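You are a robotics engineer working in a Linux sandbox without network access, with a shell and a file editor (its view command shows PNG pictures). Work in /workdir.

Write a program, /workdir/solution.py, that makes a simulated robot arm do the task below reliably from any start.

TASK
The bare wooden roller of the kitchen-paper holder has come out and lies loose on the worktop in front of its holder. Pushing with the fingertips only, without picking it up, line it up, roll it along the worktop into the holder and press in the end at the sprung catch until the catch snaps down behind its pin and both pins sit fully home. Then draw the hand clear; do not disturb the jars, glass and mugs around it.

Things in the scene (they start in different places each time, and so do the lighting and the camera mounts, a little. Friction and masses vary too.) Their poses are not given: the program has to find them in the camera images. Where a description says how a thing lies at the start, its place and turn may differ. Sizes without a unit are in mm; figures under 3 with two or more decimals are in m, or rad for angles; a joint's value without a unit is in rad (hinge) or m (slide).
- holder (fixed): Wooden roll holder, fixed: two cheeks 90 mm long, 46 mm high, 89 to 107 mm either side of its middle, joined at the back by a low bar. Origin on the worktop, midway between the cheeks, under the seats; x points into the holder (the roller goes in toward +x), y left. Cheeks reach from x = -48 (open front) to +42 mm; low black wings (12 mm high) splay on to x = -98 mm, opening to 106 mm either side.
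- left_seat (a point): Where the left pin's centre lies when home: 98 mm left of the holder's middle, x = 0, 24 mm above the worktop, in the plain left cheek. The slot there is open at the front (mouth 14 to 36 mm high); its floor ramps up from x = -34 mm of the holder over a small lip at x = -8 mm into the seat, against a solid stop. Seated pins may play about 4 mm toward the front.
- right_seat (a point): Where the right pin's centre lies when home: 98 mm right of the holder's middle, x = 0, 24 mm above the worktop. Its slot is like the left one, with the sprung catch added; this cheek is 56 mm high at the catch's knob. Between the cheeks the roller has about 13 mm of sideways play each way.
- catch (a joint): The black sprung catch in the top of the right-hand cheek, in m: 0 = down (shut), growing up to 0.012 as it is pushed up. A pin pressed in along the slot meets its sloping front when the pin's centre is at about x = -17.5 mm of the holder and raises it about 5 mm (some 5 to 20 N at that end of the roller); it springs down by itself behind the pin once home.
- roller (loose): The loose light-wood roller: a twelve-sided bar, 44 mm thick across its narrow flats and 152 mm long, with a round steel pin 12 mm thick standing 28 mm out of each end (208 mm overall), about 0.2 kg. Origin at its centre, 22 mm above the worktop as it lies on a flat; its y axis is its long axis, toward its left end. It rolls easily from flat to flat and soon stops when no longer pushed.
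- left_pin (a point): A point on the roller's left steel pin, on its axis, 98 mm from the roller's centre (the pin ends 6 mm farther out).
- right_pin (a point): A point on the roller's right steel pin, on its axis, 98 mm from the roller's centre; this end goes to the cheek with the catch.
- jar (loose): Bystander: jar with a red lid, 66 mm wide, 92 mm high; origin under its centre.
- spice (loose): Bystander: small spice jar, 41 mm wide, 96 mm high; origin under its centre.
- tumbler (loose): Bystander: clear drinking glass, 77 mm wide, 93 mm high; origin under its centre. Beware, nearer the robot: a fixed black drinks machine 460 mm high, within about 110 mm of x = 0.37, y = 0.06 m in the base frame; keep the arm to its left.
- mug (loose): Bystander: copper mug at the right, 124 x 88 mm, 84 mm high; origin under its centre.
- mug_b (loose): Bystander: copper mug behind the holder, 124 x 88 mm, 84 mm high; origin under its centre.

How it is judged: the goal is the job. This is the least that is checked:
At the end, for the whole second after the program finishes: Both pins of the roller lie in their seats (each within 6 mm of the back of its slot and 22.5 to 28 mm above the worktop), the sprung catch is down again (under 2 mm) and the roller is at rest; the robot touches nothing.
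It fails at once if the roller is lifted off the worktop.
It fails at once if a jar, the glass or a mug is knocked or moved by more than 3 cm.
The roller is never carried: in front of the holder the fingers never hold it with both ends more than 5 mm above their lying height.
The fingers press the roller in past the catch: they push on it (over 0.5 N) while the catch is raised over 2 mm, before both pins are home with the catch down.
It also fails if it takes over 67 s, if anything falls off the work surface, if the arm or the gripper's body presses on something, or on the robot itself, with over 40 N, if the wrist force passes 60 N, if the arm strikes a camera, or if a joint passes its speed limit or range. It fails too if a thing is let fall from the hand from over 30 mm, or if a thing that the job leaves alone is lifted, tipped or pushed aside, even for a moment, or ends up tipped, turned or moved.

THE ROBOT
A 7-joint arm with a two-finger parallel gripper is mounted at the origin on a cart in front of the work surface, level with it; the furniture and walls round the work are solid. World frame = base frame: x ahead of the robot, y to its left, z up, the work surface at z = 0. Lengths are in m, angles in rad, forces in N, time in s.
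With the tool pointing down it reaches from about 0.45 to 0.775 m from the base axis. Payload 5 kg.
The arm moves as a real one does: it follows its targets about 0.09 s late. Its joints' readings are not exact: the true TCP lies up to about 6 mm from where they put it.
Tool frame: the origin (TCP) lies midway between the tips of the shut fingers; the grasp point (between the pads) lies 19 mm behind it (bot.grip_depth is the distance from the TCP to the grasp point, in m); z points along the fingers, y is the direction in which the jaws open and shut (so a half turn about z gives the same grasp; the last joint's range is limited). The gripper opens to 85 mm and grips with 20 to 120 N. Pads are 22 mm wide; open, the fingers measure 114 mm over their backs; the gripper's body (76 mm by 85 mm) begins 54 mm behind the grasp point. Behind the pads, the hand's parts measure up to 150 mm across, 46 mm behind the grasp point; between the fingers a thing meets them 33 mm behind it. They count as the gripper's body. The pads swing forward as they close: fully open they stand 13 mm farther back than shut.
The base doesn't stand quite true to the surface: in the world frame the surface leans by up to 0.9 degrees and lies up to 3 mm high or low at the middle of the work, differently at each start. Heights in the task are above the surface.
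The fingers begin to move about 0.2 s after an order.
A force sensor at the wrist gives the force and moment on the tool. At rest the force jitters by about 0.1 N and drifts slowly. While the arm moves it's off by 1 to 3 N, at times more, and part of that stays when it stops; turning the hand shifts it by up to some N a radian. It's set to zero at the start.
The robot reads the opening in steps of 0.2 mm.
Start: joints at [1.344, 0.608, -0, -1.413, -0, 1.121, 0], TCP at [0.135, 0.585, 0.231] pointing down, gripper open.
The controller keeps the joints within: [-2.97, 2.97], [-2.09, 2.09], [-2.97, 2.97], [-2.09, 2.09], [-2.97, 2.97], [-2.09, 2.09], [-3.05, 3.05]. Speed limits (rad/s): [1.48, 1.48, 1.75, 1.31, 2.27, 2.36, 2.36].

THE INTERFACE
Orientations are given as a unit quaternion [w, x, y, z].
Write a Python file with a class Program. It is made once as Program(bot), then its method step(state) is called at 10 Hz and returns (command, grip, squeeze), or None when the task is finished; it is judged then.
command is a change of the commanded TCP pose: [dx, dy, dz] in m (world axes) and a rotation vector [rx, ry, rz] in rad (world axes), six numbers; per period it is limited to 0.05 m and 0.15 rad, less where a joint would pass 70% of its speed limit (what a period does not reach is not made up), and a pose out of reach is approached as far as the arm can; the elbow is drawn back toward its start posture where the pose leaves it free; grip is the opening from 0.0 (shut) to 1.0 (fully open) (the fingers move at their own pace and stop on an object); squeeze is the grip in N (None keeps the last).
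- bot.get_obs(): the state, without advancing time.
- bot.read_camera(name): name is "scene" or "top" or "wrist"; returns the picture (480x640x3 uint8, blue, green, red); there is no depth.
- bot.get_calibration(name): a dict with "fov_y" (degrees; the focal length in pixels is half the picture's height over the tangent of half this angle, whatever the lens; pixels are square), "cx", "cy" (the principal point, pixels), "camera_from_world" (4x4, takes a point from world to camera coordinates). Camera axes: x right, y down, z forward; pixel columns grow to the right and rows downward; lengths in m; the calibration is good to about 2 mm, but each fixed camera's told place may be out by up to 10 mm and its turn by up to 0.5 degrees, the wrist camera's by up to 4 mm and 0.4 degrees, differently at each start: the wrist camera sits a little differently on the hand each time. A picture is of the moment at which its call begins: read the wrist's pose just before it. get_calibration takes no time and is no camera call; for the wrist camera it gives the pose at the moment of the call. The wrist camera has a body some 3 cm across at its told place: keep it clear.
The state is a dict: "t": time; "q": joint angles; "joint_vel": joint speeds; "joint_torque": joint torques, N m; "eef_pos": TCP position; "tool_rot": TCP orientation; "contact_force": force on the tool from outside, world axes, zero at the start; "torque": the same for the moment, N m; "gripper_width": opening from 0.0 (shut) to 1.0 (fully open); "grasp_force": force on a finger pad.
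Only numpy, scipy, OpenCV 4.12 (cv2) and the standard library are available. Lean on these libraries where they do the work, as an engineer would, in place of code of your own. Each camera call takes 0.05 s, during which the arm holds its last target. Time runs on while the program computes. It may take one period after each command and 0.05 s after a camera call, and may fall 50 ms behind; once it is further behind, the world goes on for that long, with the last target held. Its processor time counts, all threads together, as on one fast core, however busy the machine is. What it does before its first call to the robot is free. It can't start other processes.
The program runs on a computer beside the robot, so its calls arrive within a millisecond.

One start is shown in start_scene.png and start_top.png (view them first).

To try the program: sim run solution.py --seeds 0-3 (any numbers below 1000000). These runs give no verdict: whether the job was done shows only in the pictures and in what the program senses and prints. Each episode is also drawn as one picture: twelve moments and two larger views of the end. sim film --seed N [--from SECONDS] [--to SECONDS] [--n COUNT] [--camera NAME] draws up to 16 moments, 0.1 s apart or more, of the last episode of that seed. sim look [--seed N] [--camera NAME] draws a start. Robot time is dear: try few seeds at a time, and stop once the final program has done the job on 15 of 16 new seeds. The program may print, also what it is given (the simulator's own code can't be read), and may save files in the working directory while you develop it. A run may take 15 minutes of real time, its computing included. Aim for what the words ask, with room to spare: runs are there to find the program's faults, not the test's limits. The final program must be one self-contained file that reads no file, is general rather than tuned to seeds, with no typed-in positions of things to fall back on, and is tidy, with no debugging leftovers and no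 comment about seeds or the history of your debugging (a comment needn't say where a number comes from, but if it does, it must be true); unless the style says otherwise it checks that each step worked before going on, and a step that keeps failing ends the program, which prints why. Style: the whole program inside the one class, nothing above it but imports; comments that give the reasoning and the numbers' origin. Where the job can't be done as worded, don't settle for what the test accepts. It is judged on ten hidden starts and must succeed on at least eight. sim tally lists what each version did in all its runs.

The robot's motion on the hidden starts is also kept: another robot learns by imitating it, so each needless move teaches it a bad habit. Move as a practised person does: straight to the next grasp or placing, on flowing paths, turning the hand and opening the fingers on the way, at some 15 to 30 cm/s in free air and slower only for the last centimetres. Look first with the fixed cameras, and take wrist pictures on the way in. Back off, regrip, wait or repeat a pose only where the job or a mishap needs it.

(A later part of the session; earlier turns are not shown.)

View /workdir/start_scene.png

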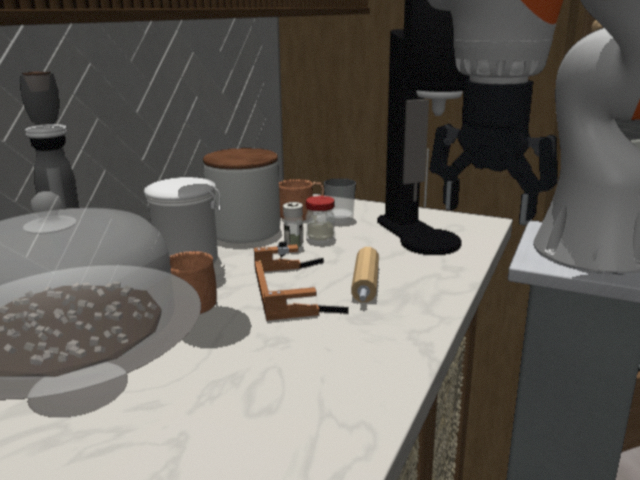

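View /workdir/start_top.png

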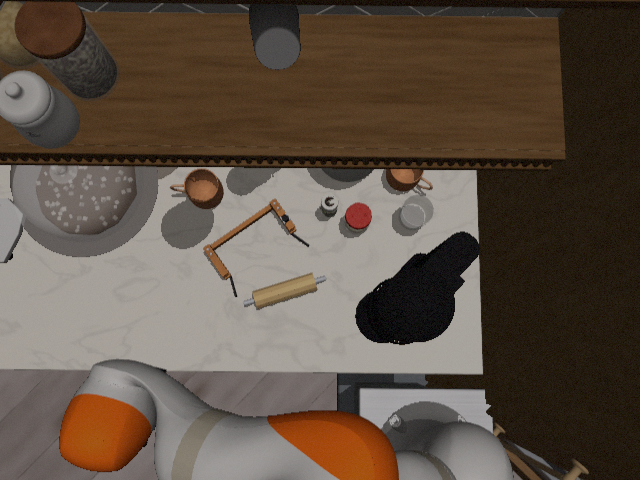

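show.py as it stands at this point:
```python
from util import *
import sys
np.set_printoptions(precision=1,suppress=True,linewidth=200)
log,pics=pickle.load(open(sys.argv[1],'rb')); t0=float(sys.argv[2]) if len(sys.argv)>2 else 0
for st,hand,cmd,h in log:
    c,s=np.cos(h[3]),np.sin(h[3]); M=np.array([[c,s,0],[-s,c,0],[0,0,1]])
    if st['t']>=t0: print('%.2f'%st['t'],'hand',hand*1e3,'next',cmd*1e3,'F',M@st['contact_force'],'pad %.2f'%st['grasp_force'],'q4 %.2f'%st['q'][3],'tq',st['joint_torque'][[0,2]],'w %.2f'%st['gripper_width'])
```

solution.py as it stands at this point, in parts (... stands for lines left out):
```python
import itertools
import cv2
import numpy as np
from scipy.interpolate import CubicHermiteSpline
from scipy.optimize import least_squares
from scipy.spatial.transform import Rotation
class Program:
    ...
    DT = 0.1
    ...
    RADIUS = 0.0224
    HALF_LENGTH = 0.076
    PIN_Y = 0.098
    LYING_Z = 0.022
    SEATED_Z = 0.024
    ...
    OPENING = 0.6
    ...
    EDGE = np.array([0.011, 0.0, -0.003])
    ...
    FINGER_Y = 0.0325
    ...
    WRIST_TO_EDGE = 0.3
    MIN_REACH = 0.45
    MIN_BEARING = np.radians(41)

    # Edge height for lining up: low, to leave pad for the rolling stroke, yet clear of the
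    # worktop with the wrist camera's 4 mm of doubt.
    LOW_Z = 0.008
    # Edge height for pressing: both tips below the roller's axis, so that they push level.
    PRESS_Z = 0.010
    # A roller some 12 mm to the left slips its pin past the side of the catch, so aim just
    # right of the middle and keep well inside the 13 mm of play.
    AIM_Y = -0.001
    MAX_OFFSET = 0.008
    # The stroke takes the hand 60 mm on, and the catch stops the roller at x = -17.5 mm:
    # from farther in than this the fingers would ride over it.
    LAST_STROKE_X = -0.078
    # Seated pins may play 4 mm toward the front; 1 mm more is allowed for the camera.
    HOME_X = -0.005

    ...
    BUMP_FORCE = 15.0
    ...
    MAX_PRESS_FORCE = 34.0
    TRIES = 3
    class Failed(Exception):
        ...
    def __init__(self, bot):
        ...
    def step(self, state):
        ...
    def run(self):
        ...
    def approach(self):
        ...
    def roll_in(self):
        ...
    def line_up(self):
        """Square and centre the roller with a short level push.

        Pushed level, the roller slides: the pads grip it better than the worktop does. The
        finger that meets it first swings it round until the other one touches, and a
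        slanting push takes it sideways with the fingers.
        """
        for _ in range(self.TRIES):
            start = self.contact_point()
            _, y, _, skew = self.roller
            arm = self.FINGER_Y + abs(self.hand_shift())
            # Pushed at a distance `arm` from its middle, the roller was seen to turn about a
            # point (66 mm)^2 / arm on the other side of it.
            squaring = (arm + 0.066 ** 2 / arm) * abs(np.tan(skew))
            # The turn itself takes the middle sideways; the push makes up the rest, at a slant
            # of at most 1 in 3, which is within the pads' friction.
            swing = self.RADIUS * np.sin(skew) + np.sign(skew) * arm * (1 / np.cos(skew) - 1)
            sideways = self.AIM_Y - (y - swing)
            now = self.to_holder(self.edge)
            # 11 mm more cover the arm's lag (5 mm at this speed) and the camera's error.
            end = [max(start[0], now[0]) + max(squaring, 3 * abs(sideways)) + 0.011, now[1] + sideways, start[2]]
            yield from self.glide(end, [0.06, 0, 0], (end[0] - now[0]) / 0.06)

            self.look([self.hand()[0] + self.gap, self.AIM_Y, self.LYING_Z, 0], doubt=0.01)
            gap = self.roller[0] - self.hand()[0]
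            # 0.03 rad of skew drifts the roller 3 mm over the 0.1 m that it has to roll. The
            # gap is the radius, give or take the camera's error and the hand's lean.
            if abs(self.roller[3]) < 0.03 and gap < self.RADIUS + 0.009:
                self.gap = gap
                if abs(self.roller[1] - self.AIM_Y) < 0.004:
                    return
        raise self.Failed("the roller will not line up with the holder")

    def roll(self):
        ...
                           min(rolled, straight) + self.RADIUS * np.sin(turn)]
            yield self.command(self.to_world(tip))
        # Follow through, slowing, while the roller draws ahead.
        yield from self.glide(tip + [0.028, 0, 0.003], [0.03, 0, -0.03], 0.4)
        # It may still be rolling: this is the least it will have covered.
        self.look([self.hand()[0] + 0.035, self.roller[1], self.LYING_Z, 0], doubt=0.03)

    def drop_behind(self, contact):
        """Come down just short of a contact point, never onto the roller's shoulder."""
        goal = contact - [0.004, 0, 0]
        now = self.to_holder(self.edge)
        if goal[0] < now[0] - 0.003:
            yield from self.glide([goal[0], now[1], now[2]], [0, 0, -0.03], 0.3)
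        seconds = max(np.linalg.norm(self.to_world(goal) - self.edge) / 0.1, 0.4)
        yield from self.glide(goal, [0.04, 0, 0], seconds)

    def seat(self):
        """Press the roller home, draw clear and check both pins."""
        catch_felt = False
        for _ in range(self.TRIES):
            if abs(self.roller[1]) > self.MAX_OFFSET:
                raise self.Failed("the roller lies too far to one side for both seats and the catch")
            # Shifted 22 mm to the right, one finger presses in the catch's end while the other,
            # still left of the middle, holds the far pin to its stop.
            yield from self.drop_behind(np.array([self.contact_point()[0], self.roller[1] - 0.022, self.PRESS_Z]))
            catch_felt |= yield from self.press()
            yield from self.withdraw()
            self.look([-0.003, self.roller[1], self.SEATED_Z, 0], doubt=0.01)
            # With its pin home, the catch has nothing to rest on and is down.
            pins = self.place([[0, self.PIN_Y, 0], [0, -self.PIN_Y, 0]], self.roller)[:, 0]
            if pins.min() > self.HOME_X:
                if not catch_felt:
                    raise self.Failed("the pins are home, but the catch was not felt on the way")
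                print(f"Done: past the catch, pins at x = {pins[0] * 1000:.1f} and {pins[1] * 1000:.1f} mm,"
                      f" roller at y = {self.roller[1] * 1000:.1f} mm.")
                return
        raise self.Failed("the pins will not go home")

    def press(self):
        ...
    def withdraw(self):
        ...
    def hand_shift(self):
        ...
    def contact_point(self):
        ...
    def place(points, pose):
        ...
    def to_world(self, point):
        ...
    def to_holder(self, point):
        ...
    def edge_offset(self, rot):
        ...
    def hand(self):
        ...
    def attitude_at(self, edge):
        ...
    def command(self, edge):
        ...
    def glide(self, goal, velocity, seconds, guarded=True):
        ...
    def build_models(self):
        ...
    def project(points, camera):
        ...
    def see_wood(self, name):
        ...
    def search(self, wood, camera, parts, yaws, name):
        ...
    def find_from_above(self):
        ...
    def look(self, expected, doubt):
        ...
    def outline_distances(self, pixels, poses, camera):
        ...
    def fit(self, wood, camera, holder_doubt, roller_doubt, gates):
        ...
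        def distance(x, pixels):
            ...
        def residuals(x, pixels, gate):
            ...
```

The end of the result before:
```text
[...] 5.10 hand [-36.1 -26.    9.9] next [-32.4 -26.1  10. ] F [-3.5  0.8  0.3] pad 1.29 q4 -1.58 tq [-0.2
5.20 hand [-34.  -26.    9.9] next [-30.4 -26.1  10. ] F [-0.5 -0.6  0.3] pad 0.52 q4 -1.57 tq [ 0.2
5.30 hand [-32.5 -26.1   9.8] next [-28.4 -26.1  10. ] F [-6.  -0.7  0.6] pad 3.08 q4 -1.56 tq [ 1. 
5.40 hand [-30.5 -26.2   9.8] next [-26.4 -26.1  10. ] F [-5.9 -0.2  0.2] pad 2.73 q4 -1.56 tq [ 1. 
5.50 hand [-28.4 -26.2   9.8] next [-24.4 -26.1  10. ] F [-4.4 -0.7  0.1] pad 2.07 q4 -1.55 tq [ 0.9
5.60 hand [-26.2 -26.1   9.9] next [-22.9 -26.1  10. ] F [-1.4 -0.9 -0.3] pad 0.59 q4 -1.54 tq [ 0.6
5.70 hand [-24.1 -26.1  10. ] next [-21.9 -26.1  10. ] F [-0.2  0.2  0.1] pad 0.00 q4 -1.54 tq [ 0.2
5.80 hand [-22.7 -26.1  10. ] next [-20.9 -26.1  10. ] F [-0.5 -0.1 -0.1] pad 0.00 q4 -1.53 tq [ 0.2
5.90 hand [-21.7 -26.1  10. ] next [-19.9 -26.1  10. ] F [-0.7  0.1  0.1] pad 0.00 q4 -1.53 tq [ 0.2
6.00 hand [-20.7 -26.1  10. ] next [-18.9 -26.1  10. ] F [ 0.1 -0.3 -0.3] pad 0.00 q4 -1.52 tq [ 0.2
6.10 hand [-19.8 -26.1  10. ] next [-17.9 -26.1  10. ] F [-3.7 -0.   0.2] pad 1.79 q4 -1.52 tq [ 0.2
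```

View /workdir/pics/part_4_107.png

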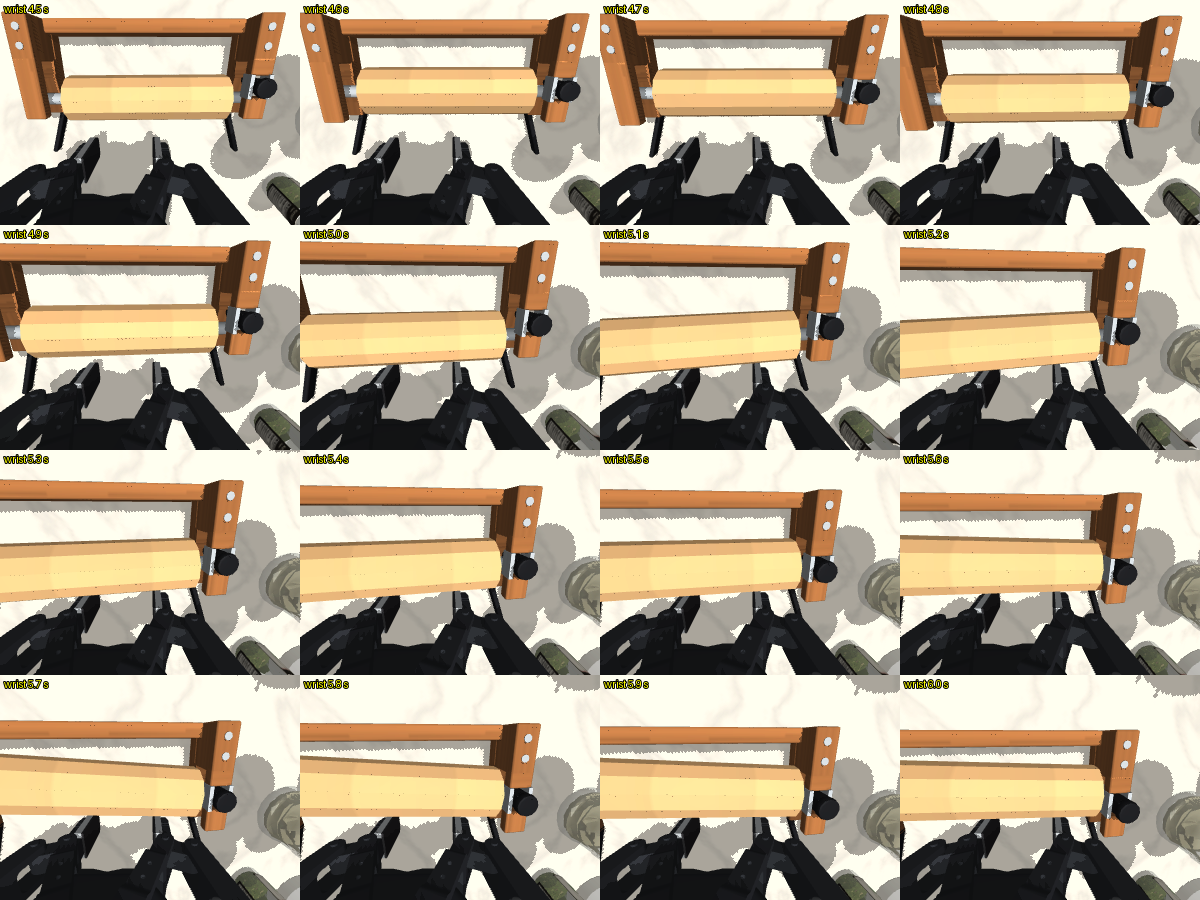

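```bash
cd /workdir; python3 - <<'E'
s=open('solution.py').read()
def rep(a,b):
    global s
    assert s.count(a)==1,a
    s=s.replace(a,b)
def between(a,b,new):
    global s
    i=s.index(a); j=s.index(b,i); s=s[:i]+new+s[j:]
between("    # A roller some 12 mm","    MAX_OFFSET","""    # A roller some 12 mm to the left slips its pin past the side of the catch, and as far to
    # the right the other pin has almost no seat, so it must keep well inside its play.
""")
rep("sideways = self.AIM_Y - (y - swing)","sideways = swing - y")
rep("self.gap, self.AIM_Y, self.LYING_Z","self.gap, 0, self.LYING_Z")
rep("abs(self.roller[1] - self.AIM_Y) < 0.004","abs(self.roller[1]) < 0.004")
between("    def drop_behind","    def seat",'''    def drop_behind(self, contact):
        """Arc down from above to just short of a contact point.

        Any move sideways or back is over while the tips are still high: a pad that met the
        roller during it would drag it off centre or land on its shoulder.
        """
        goal = contact - [0.004, 0, 0]
        now = self.to_holder(self.edge)
        above = np.array([min(goal[0], (goal[0] + now[0]) / 2), goal[1], min(now[2] - 0.003, 0.035)])
        yield from self.glide(above, [0, 0, -0.07], np.linalg.norm(above - now) / 0.11)
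        yield from self.glide(goal, [0.04, 0, 0], 0.3)

''')
between("            # Shifted 22 mm","            catch_felt |= yield",'''            # If lining up left no room for a stroke, the fingers are on the roller already.
            if self.hand()[2] > self.LYING_Z:
                # The roller may rebound from the catch to about x = -35 mm. Shifted 22 mm to
                # the right, one finger presses in the catch's end while the other, still left
                # of the middle, holds the far pin to its stop.
                x = min(self.contact_point()[0], -0.035 - self.gap)
                yield from self.drop_behind(np.array([x, self.roller[1] - 0.022, self.PRESS_Z]))
''')
open('solution.py','w').write(s)
E
grep -n AIM_Y solution.py; cat solution.py devtail.py > dev.py; sim run dev.py --seeds 106-107;  python3 show.py data/r_484_390.pkl 4.2 | cut -c1-100 | head -22
```

```text
seed 106: ran (8.8 s)
  peaks (forces smoothed over 0.04 s; joint_speed as a share of its limit): {'wrist_N': 11.04, 'joint_speed': 0.53}
  printed:
    t 0.00 H [507.7 398.5  -0.   38.3] R [-125.9   -7.3   22.   -11.7] hand [-168.6  384.   234.3] gap 22.4 24 ms
    t 1.95 H [511.1 401.8   4.6  38.2] R [-127.    -6.7   21.8  -11.9] hand [-188.6   14.9  125.7] gap 22.4 40 ms
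    t 3.60 H [512.  400.8   2.9  38. ] R [-103.1    0.5   24.     0.3] hand [-125.5  -18.2    9.5] gap 22.4 36 ms
    t 4.25 H [510.9 402.7   5.9  37.8] R [-22.3  -1.2  24.5  -0.4] hand [-57.7 -20.5  40.9] gap 22.4 48 ms
    t 7.40 H [510.3 402.7   6.7  37.8] R [ 0.5 -4.9 24.6  0.1] hand [-78.1 -23.5  80.6] gap 22.4 56 ms
    Done: past the catch, pins at x = 0.3 and 0.6 mm, roller at y = -4.9 mm.
    /workdir/data/r_507_398.pkl end 7.4
seed 107: ran (9.4 s)
  peaks (forces smoothed over 0.04 s; joint_speed as a share of its limit): {'wrist_N': 12.99, 'joint_speed': 0.48}
  printed:
    t 0.00 H [484.9 390.1  -0.   42. ] R [-139.7   -8.5   22.    18.2] hand [-120.6  385.1  234.3] gap 22.4 28 ms
    t 1.85 H [484.4 397.2   1.9  42.1] R [-139.7   -8.5   22.1   18.2] hand [-208.3   33.7  128.4] gap 22.4 28 ms
    t 4.00 H [487.  398.4   3.1  41.7] R [-100.2   -2.4   21.     0.8] hand [-122.2   20.3    6.8] gap 22.4 36 ms
    t 4.65 H [486.8 398.3   1.3  41.7] R [-21.8  -2.   24.4   0. ] hand [-56.   20.7  44. ] gap 22.0 36 ms
    t 8.00 H [486.2 398.2   2.5  41.6] R [ 0.2 -2.6 24.5  0.1] hand [-77.5 -24.6  80.1] gap 22.0 48 ms
    Done: past the catch, pins at x = 0.0 and 0.3 mm, roller at y = -2.6 mm.
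    /workdir/data/r_484_390.pkl end 8.0
seed 106 drawn, picture: /workdir/pics/film_33_106.png
seed 107 drawn, picture: /workdir/pics/film_33_107.png
2 run
4.25 hand [-99.2  20.8  23.2] next [-66.5  20.7  46.1] F [ 0.3  0.  -0.3] pad 0.10 q4 -1.77 tq [ 0.1
4.35 hand [-79.2  20.7  37.5] next [-59.2  20.7  47. ] F [0.6 0.1 0.8] pad 0.00 q4 -1.71 tq [-0.1 -1
4.45 hand [-65.2  20.8  45.5] next [-56.7  20.7  43.1] F [1.8 0.2 1.6] pad 0.00 q4 -1.66 tq [-0.6 -2
4.55 hand [-58.8  20.7  45.7] next [-54.8  20.7  38.8] F [ 1.  -0.2  0.1] pad 0.00 q4 -1.64 tq [-0.2
4.65 hand [-56.   20.7  44. ] next [-53.9  13.7  39.4] F [ 0.8 -0.8  0.1] pad 0.00 q4 -1.63 tq [-0.1
4.80 hand [-54.4  18.4  40.3] next [-56.3  -1.7  39.8] F [ 0.1 -0.   0.2] pad 0.00 q4 -1.63 tq [ 3.7
4.90 hand [-54.8   9.2  39.5] next [-59.4 -17.   39.3] F [0.7 0.5 0.1] pad 0.00 q4 -1.63 tq [ 5.6 -6
5.00 hand [-57.1  -5.4  39.4] next [-61. -24.  35.] F [ 0.2 -0.2  0.5] pad 0.00 q4 -1.64 tq [ 1.3 -4
5.10 hand [-59.6 -17.9  37.9] next [-61.9 -24.   25.4] F [ 0.3 -0.3  1.2] pad 0.00 q4 -1.64 tq [-4.3
5.20 hand [-60.9 -23.2  32.4] next [-62.8 -24.   14.9] F [ 0.6 -0.4  0.8] pad 0.00 q4 -1.65 tq [-4.5
5.30 hand [-62.  -23.9  22.9] next [-61. -24.  10.] F [0.5 0.  0.5] pad 0.00 q4 -1.65 tq [-0.6 -4. ]
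5.40 hand [-62.2 -24.   14.2] next [-55. -24.  10.] F [ 0.8 -0.5 -0.9] pad 0.00 q4 -1.65 tq [-0.1 -4
5.50 hand [-59.4 -24.   10.4] next [-49. -24.  10.] F [-0.3 -0.2 -0.5] pad 0.00 q4 -1.64 tq [-0.3 -4
5.60 hand [-53.6 -24.   10. ] next [-43.9 -24.   10. ] F [ 0.2  0.  -0.4] pad 0.00 q4 -1.62 tq [-0.1
5.70 hand [-47.9 -24.   10. ] next [-40.3 -24.   10. ] F [ 0.6 -0.8  0.1] pad 0.00 q4 -1.60 tq [-0. 
5.80 hand [-43.2 -24.1  10. ] next [-38. -24.  10.] F [-1.  -0.4  0. ] pad 0.64 q4 -1.58 tq [ 0.4 -4
5.90 hand [-40. -24.  10.] next [-36. -24.  10.] F [-0.4  0.1 -0.2] pad 0.52 q4 -1.57 tq [ 0.1 -4.3]
6.00 hand [-37.9 -24.    9.9] next [-34. -24.  10.] F [-3.2  1.7  0.7] pad 1.81 q4 -1.56 tq [-0.9 -5
6.10 hand [-35.7 -24.    9.9] next [-32. -24.  10.] F [-0.3  0.3  0.5] pad 0.82 q4 -1.56 tq [ 0.  -4
6.20 hand [-34.2 -24.1   9.8] next [-30. -24.  10.] F [-7.2 -0.9  0.5] pad 3.61 q4 -1.55 tq [ 0.8 -3
6.30 hand [-32.2 -24.2   9.8] next [-28. -24.  10.] F [-7.  -0.5  0.6] pad 3.14 q4 -1.54 tq [ 0.9 -3
6.40 hand [-30.1 -24.2   9.8] next [-26. -24.  10.] F [-5.1 -0.6  0.5] pad 2.40 q4 -1.54 tq [ 0.8 -3
```

```bash
cd /workdir; python3 show.py data/r_507_398.pkl 4.1 | cut -c1-100 | head -28; sim film --seed 106 --from 4.2 --to 6.6 --n 16 --camera wrist
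```

View /workdir/pics/part_5_106.png

```text
4.15 hand [-59.6 -18.2  47.4] next [-56.3 -18.2  40.8] F [ 0.7 -0.5  0.9] pad 0.00 q4 -1.57 tq [ 0.9
4.25 hand [-57.7 -20.5  40.9] next [-58.2 -21.9  37.3] F [ 0.2 -0.5  0.6] pad 0.00 q4 -1.56 tq [-0.9
4.40 hand [-57.1 -21.   37.7] next [-61.4 -23.2  34.8] F [ 0.5 -0.3 -0.1] pad 0.00 q4 -1.56 tq [-0.1
4.50 hand [-59.1 -22.2  36.5] next [-62.3 -23.2  25.2] F [ 0.7 -0.3  0. ] pad 0.00 q4 -1.57 tq [ 0.4
4.60 hand [-61.2 -23.1  32. ] next [-63.2 -23.2  14.9] F [ 0.2 -0.   0.8] pad 0.00 q4 -1.57 tq [-1.5
4.70 hand [-62.4 -23.2  22.8] next [-61.4 -23.2  10. ] F [-0.5 -0.2  0.1] pad 0.00 q4 -1.57 tq [-0.2
4.80 hand [-62.7 -23.2  14.2] next [-55.4 -23.2  10. ] F [-0.6 -0.1 -1. ] pad 0.00 q4 -1.57 tq [-0.3
4.90 hand [-59.8 -23.2  10.4] next [-49.4 -23.2  10. ] F [ 0.   0.3 -0.4] pad 0.00 q4 -1.56 tq [-0.7
5.00 hand [-54.1 -23.2  10. ] next [-44.3 -23.2  10. ] F [-0.  -0.2  0.6] pad 0.00 q4 -1.54 tq [-0.1
5.10 hand [-48.4 -23.2  10. ] next [-40.7 -23.2  10. ] F [-0.3 -0.5  0.4] pad 0.23 q4 -1.52 tq [ 0. 
5.20 hand [-43.7 -23.2  10. ] next [-38.4 -23.2  10. ] F [-0.1 -0.4  0.3] pad 0.38 q4 -1.51 tq [ 0.3
5.30 hand [-40.4 -23.2  10. ] next [-36.4 -23.2  10. ] F [-1.2  0.6  0.4] pad 0.59 q4 -1.49 tq [ 0.1
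5.40 hand [-38.1 -23.2   9.9] next [-34.4 -23.2  10. ] F [-3.1  0.3  0.6] pad 1.60 q4 -1.49 tq [-0.3
5.50 hand [-36.3 -23.1   9.9] next [-32.4 -23.2  10. ] F [-2.6  1.2 -0. ] pad 1.20 q4 -1.48 tq [-1. 
5.60 hand [-34.4 -23.2   9.9] next [-30.4 -23.2  10. ] F [-7.1 -0.1  1. ] pad 3.38 q4 -1.47 tq [ 0.2
5.70 hand [-32.6 -23.3   9.8] next [-28.4 -23.2  10. ] F [-6.5 -0.6  0.6] pad 3.29 q4 -1.46 tq [ 0.7
5.80 hand [-30.5 -23.3   9.8] next [-26.4 -23.2  10. ] F [-4.8 -0.7  1.4] pad 2.69 q4 -1.46 tq [ 0.6
5.90 hand [-28.3 -23.3   9.9] next [-24.9 -23.2  10. ] F [-3.  -0.8  0.6] pad 1.30 q4 -1.45 tq [ 0.5
6.00 hand [-26.1 -23.2  10. ] next [-23.9 -23.2  10. ] F [ 0.1 -0.2  0.5] pad 0.00 q4 -1.44 tq [-0.1
6.10 hand [-24.7 -23.2  10. ] next [-22.9 -23.2  10. ] F [ 0.2 -0.4 -0.1] pad 0.00 q4 -1.44 tq [ 0. 
6.20 hand [-23.7 -23.2  10. ] next [-21.9 -23.2  10. ] F [ 0.2 -0.4 -0.1] pad 0.00 q4 -1.43 tq [-0. 
6.30 hand [-22.7 -23.2  10. ] next [-20.9 -23.2  10. ] F [ 0.1 -0.3  0.1] pad 0.00 q4 -1.43 tq [-0. 
6.40 hand [-22.  -23.2   9.9] next [-19.9 -23.2  10. ] F [-4.5  0.1 -0.1] pad 2.36 q4 -1.43 tq [-0.2
6.50 hand [-21.6 -23.2   9.7] next [-23.2 -23.2  10. ] F [-11.4   0.2  -0.4] pad 5.57 q4 -1.42 tq [-
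6.60 hand [-22.  -23.2   9.6] next [-31.3 -23.2  11.3] F [-3.4 -0.2 -0.9] pad 1.82 q4 -1.42 tq [ 0.5
6.70 hand [-25.6 -23.2  10.4] next [-41.9 -23.2  16. ] F [ 0.5 -0.5 -0. ] pad 0.00 q4 -1.44 tq [ 1.3
6.80 hand [-34.1 -23.2  12.7] next [-52.4 -23.2  26. ] F [ 0.8 -0.3  0.4] pad 0.00 q4 -1.47 tq [ 0.3
6.90 hand [-44.5 -23.2  18.7] next [-61.6 -23.2  40.1] F [ 0.4  0.2 -0.5] pad 0.00 q4 -1.51 tq [-0.5
picture: /workdir/pics/part_5_106.png
```

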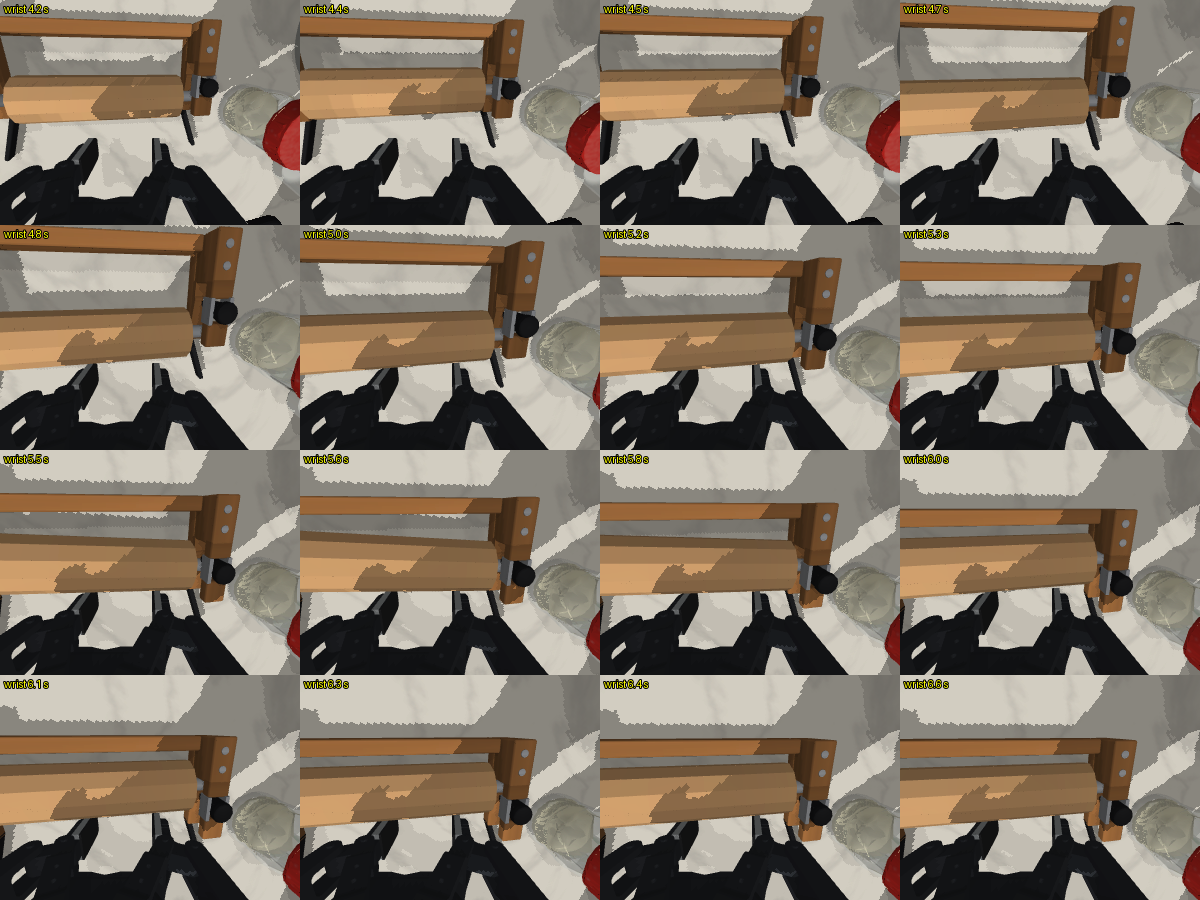

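```bash
cd /workdir; sim run solution.py --seeds 200-207 | grep -v drawn
```

```text
seed 200: ran (8.35 s)
  peaks (forces smoothed over 0.04 s; joint_speed as a share of its limit): {'wrist_N': 9.35, 'joint_speed': 0.5}
  printed:
    Done: past the catch, pins at x = -0.2 and -0.1 mm, roller at y = 0.4 mm.
seed 201: ran (8.45 s)
  peaks (forces smoothed over 0.04 s; joint_speed as a share of its limit): {'wrist_N': 14.98, 'joint_speed': 0.49}
  printed:
    Done: past the catch, pins at x = -0.0 and 0.3 mm, roller at y = -2.5 mm.
seed 202: ran (8.95 s)
  peaks (forces smoothed over 0.04 s; joint_speed as a share of its limit): {'wrist_N': 8.17, 'joint_speed': 0.47}
  printed:
    Done: past the catch, pins at x = -0.1 and -0.0 mm, roller at y = -1.2 mm.
seed 203: ran (8.55 s)
  peaks (forces smoothed over 0.04 s; joint_speed as a share of its limit): {'wrist_N': 14.97, 'joint_speed': 0.54}
  printed:
    Done: past the catch, pins at x = -0.0 and 0.2 mm, roller at y = -0.4 mm.
seed 204: ran (8.75 s)
  peaks (forces smoothed over 0.04 s; joint_speed as a share of its limit): {'wrist_N': 11.4, 'joint_speed': 0.48}
  printed:
    Done: past the catch, pins at x = 0.5 and 0.6 mm, roller at y = -2.0 mm.
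seed 205: ran (8.85 s)
  peaks (forces smoothed over 0.04 s; joint_speed as a share of its limit): {'wrist_N': 17.12, 'joint_speed': 0.55}
  printed:
    Done: past the catch, pins at x = 0.2 and 0.3 mm, roller at y = -1.0 mm.
seed 206: ran (8.95 s)
  peaks (forces smoothed over 0.04 s; joint_speed as a share of its limit): {'wrist_N': 14.15, 'joint_speed': 0.46}
  printed:
    Done: past the catch, pins at x = -0.3 and 0.1 mm, roller at y = -5.1 mm.
seed 207: ran (8.45 s)
  peaks (forces smoothed over 0.04 s; joint_speed as a share of its limit): {'wrist_N': 10.25, 'joint_speed': 0.56}
  printed:
    Done: past the catch, pins at x = 0.2 and -0.0 mm, roller at y = -1.5 mm.
8 run
```

```bash
cd /workdir; sim run solution.py --seeds 208-215 | grep -v drawn; python3 -c "
import cv2,glob,numpy as np
I=[cv2.resize(cv2.imread(glob.glob(f'pics/film_*_{s}.png')[0])[675:,:600],(480,360),interpolation=cv2.INTER_AREA) for s in range(200,216)]
cv2.imwrite('pics/a.png',np.vstack([np.hstack(I[j:j+4]) for j in range(0,16,4)]))"; sim tally | tail -30
```

View /workdir/pics/a.png

```text
seed 208: ran (8.95 s)
  peaks (forces smoothed over 0.04 s; joint_speed as a share of its limit): {'wrist_N': 8.33, 'joint_speed': 0.5}
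  printed:
    Done: past the catch, pins at x = 0.6 and 0.5 mm, roller at y = -1.0 mm.
seed 209: ran (8.85 s)
  peaks (forces smoothed over 0.04 s; joint_speed as a share of its limit): {'wrist_N': 12.17, 'joint_speed': 0.47}
  printed:
    Done: past the catch, pins at x = 0.1 and 0.5 mm, roller at y = -0.6 mm.
seed 210: ran (9.05 s)
  peaks (forces smoothed over 0.04 s; joint_speed as a share of its limit): {'wrist_N': 16.42, 'joint_speed': 0.46}
  printed:
    Done: past the catch, pins at x = 0.1 and 0.1 mm, roller at y = -1.0 mm.
seed 211: ran (8.65 s)
  peaks (forces smoothed over 0.04 s; joint_speed as a share of its limit): {'wrist_N': 9.97, 'joint_speed': 0.45}
  printed:
    Done: past the catch, pins at x = 0.5 and 0.6 mm, roller at y = -1.2 mm.
seed 212: ran (9.25 s)
  peaks (forces smoothed over 0.04 s; joint_speed as a share of its limit): {'wrist_N': 15.57, 'joint_speed': 0.46}
  printed:
    Done: past the catch, pins at x = 1.2 and 0.9 mm, roller at y = -8.8 mm.
seed 213: ran (8.75 s)
  peaks (forces smoothed over 0.04 s; joint_speed as a share of its limit): {'wrist_N': 9.89, 'joint_speed': 0.55}
  printed:
    Done: past the catch, pins at x = 0.4 and 0.4 mm, roller at y = -0.3 mm.
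seed 214: ran (9.05 s)
  peaks (forces smoothed over 0.04 s; joint_speed as a share of its limit): {'wrist_N': 16.86, 'joint_speed': 0.54}
  printed:
    Done: past the catch, pins at x = 0.1 and 0.2 mm, roller at y = -1.1 mm.
seed 215: ran (8.95 s)
  peaks (forces smoothed over 0.04 s; joint_speed as a share of its limit): {'wrist_N': 12.56, 'joint_speed': 0.49}
  printed:
    Done: past the catch, pins at x = 0.8 and 1.0 mm, roller at y = -5.6 mm.
8 run
version 1, probe.py: 8 runs, on seeds 0-7; peak wrist force 0 N, highest fall 0 mm, largest shift of a thing to be left alone 0 mm
version 2, exp1.py: 1 runs, on seeds 2; peak wrist force 35 N, highest fall 0 mm, largest shift of a thing to be left alone 0 mm
version 3, dev.py: 1 runs, on seeds 2; peak wrist force 39 N, highest fall 0 mm, largest shift of a thing to be left alone 0 mm
version 4, dev.py: 3 runs, on seeds 5-7; peak wrist force 12 N, highest fall 0 mm, largest shift of a thing to be left alone 0 mm
version 5, dev.py: 2 runs, on seeds 6-7; peak wrist force 15 N, highest fall 0 mm, largest shift of a thing to be left alone 0 mm
version 6, dev.py: 5 runs, on seeds 0-4; peak wrist force 16 N, highest fall 0 mm, largest shift of a thing to be left alone 0 mm
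version 7, fault.py: 1 runs, on seeds 3; peak wrist force 8 N, highest fall 0 mm, largest shift of a thing to be left alone 0 mm
version 8, solution.py: 8 runs, on seeds 100-107; peak wrist force 16 N, highest fall 0 mm, largest shift of a thing to be left alone 0 mm
version 9, dev.py: 2 runs, on seeds 103,107; peak wrist force 16 N, highest fall 0 mm, largest shift of a thing to be left alone 0 mm
version 10, dev.py: 2 runs, on seeds 106-107; peak wrist force 13 N, highest fall 0 mm, largest shift of a thing to be left alone 0 mm
version 11, solution.py as it stands: 16 runs, on seeds 200-215; peak wrist force 17 N, highest fall 0 mm, largest shift of a thing to be left alone 0 mm
```

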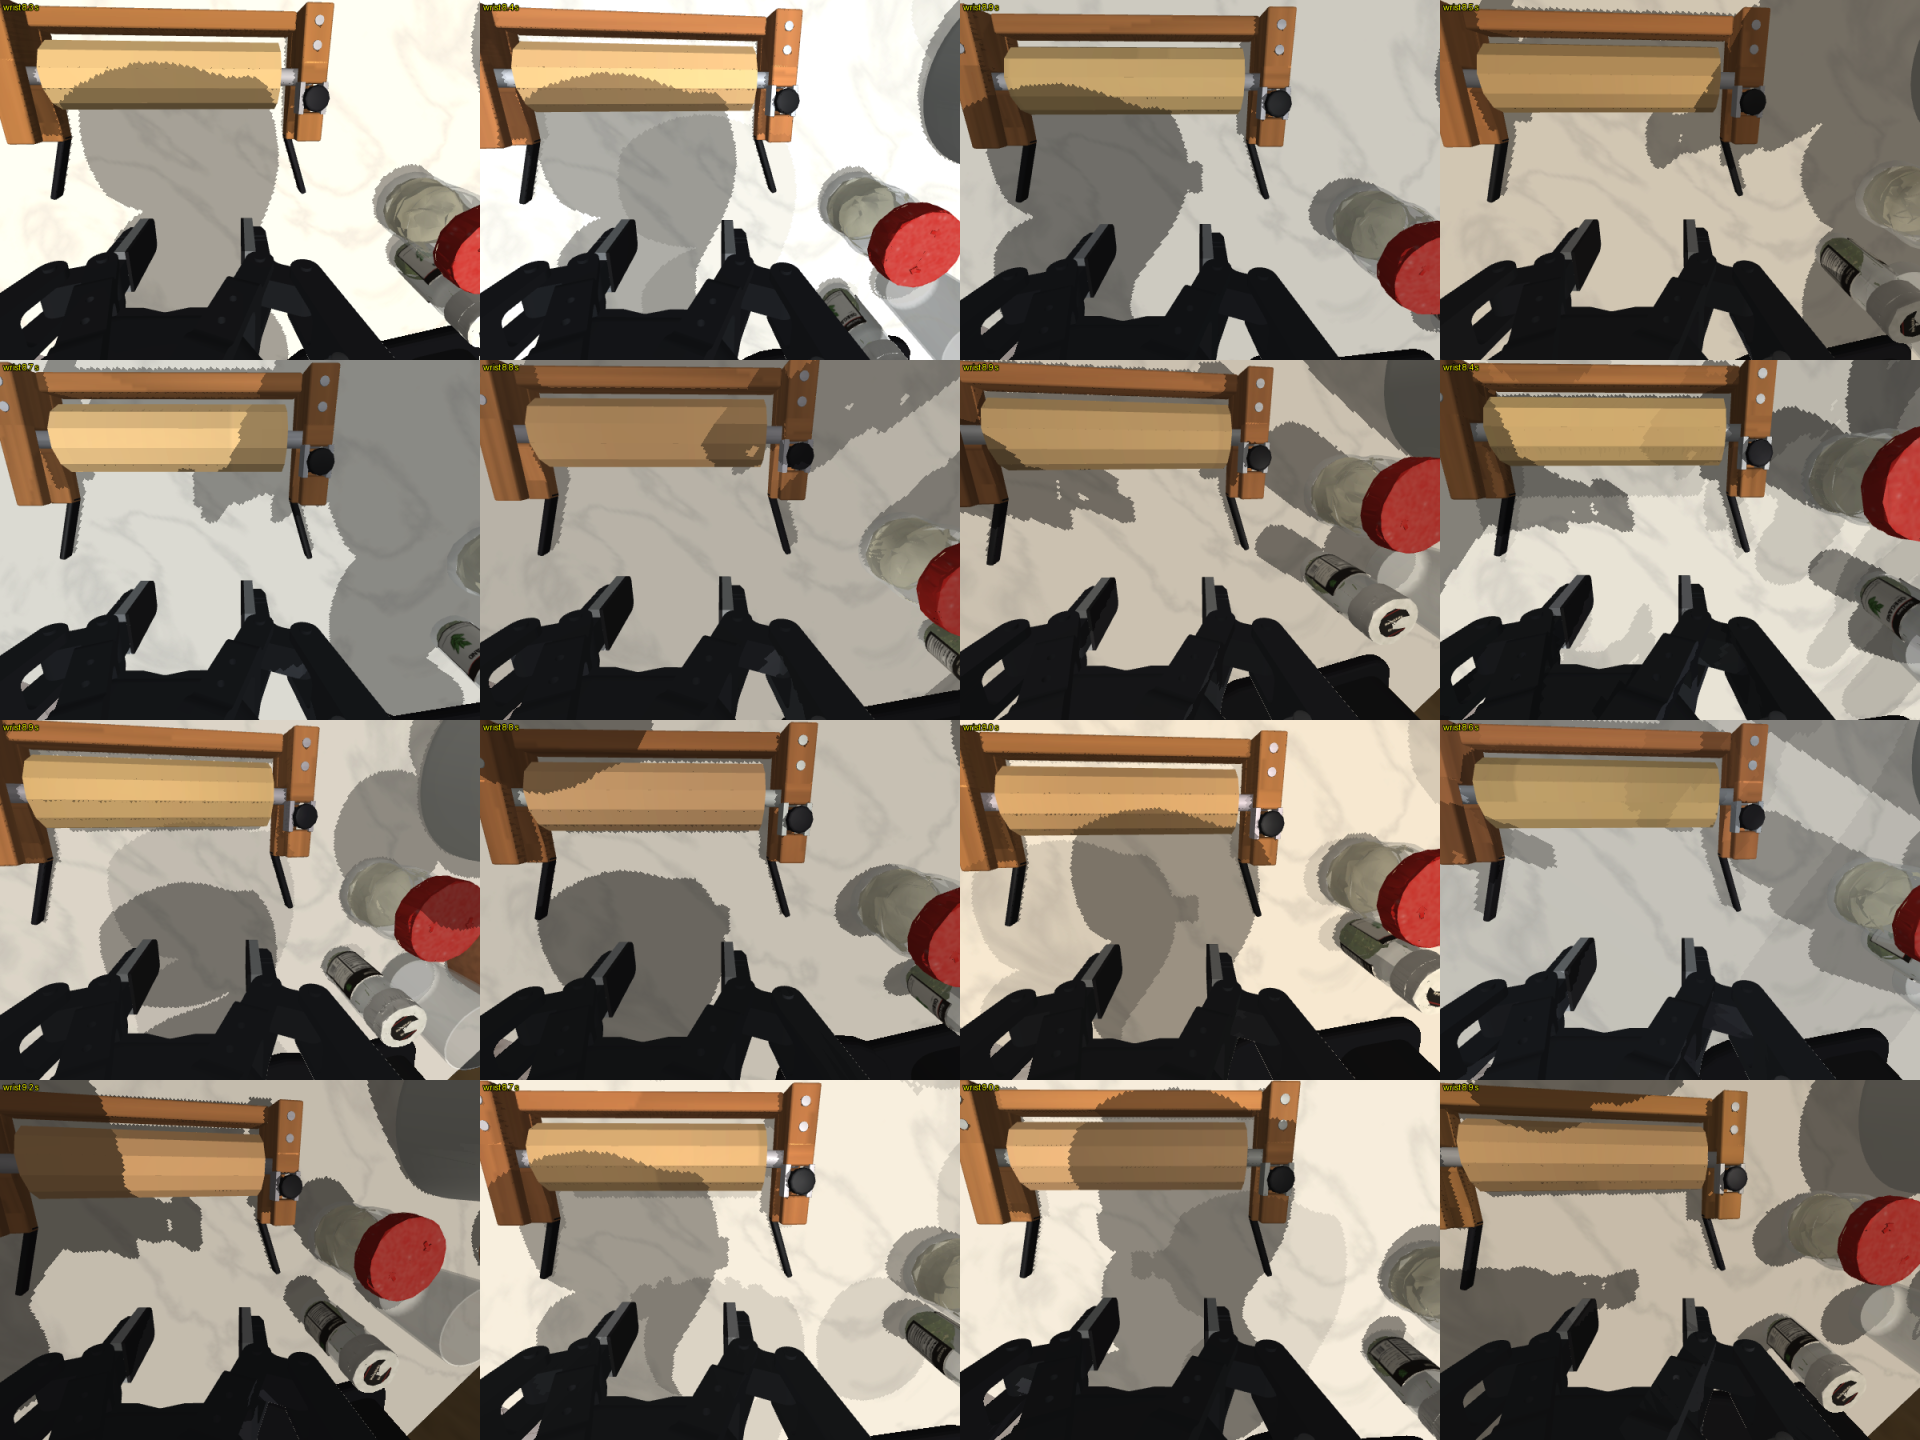

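```bash
cd /workdir; sim film --seed 212 --from 3.4 --to 8.2 --n 16 --camera wrist; mkdir -p dev && mv probe.py exp1.py dev.py devtail.py fault.py geo.py pads.py off.py off2.py margins.py show.py util.py vis0.py data dev/; ls
```

View /workdir/pics/part_6_212.png

```text
picture: /workdir/pics/part_6_212.png
dev
pics
solution.py
start_scene.png
start_top.png
```

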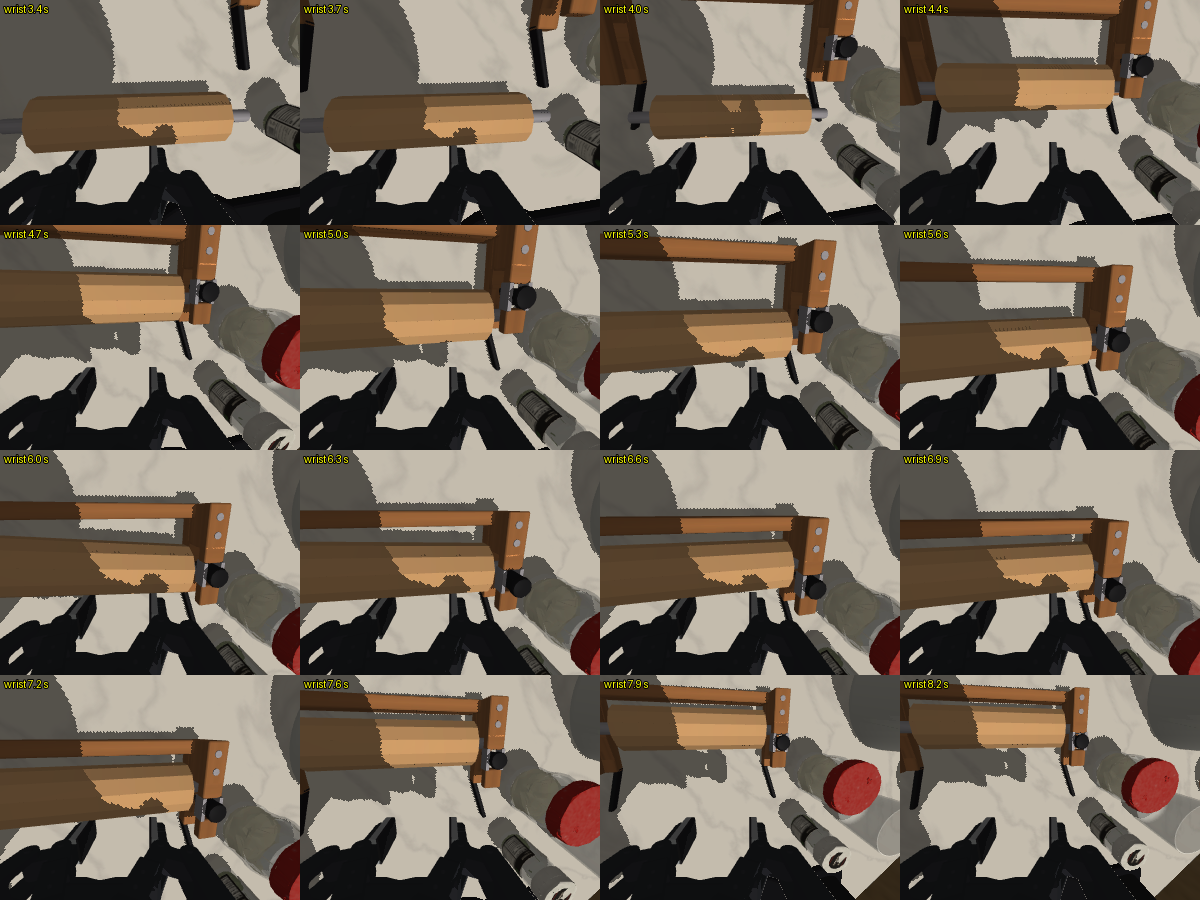

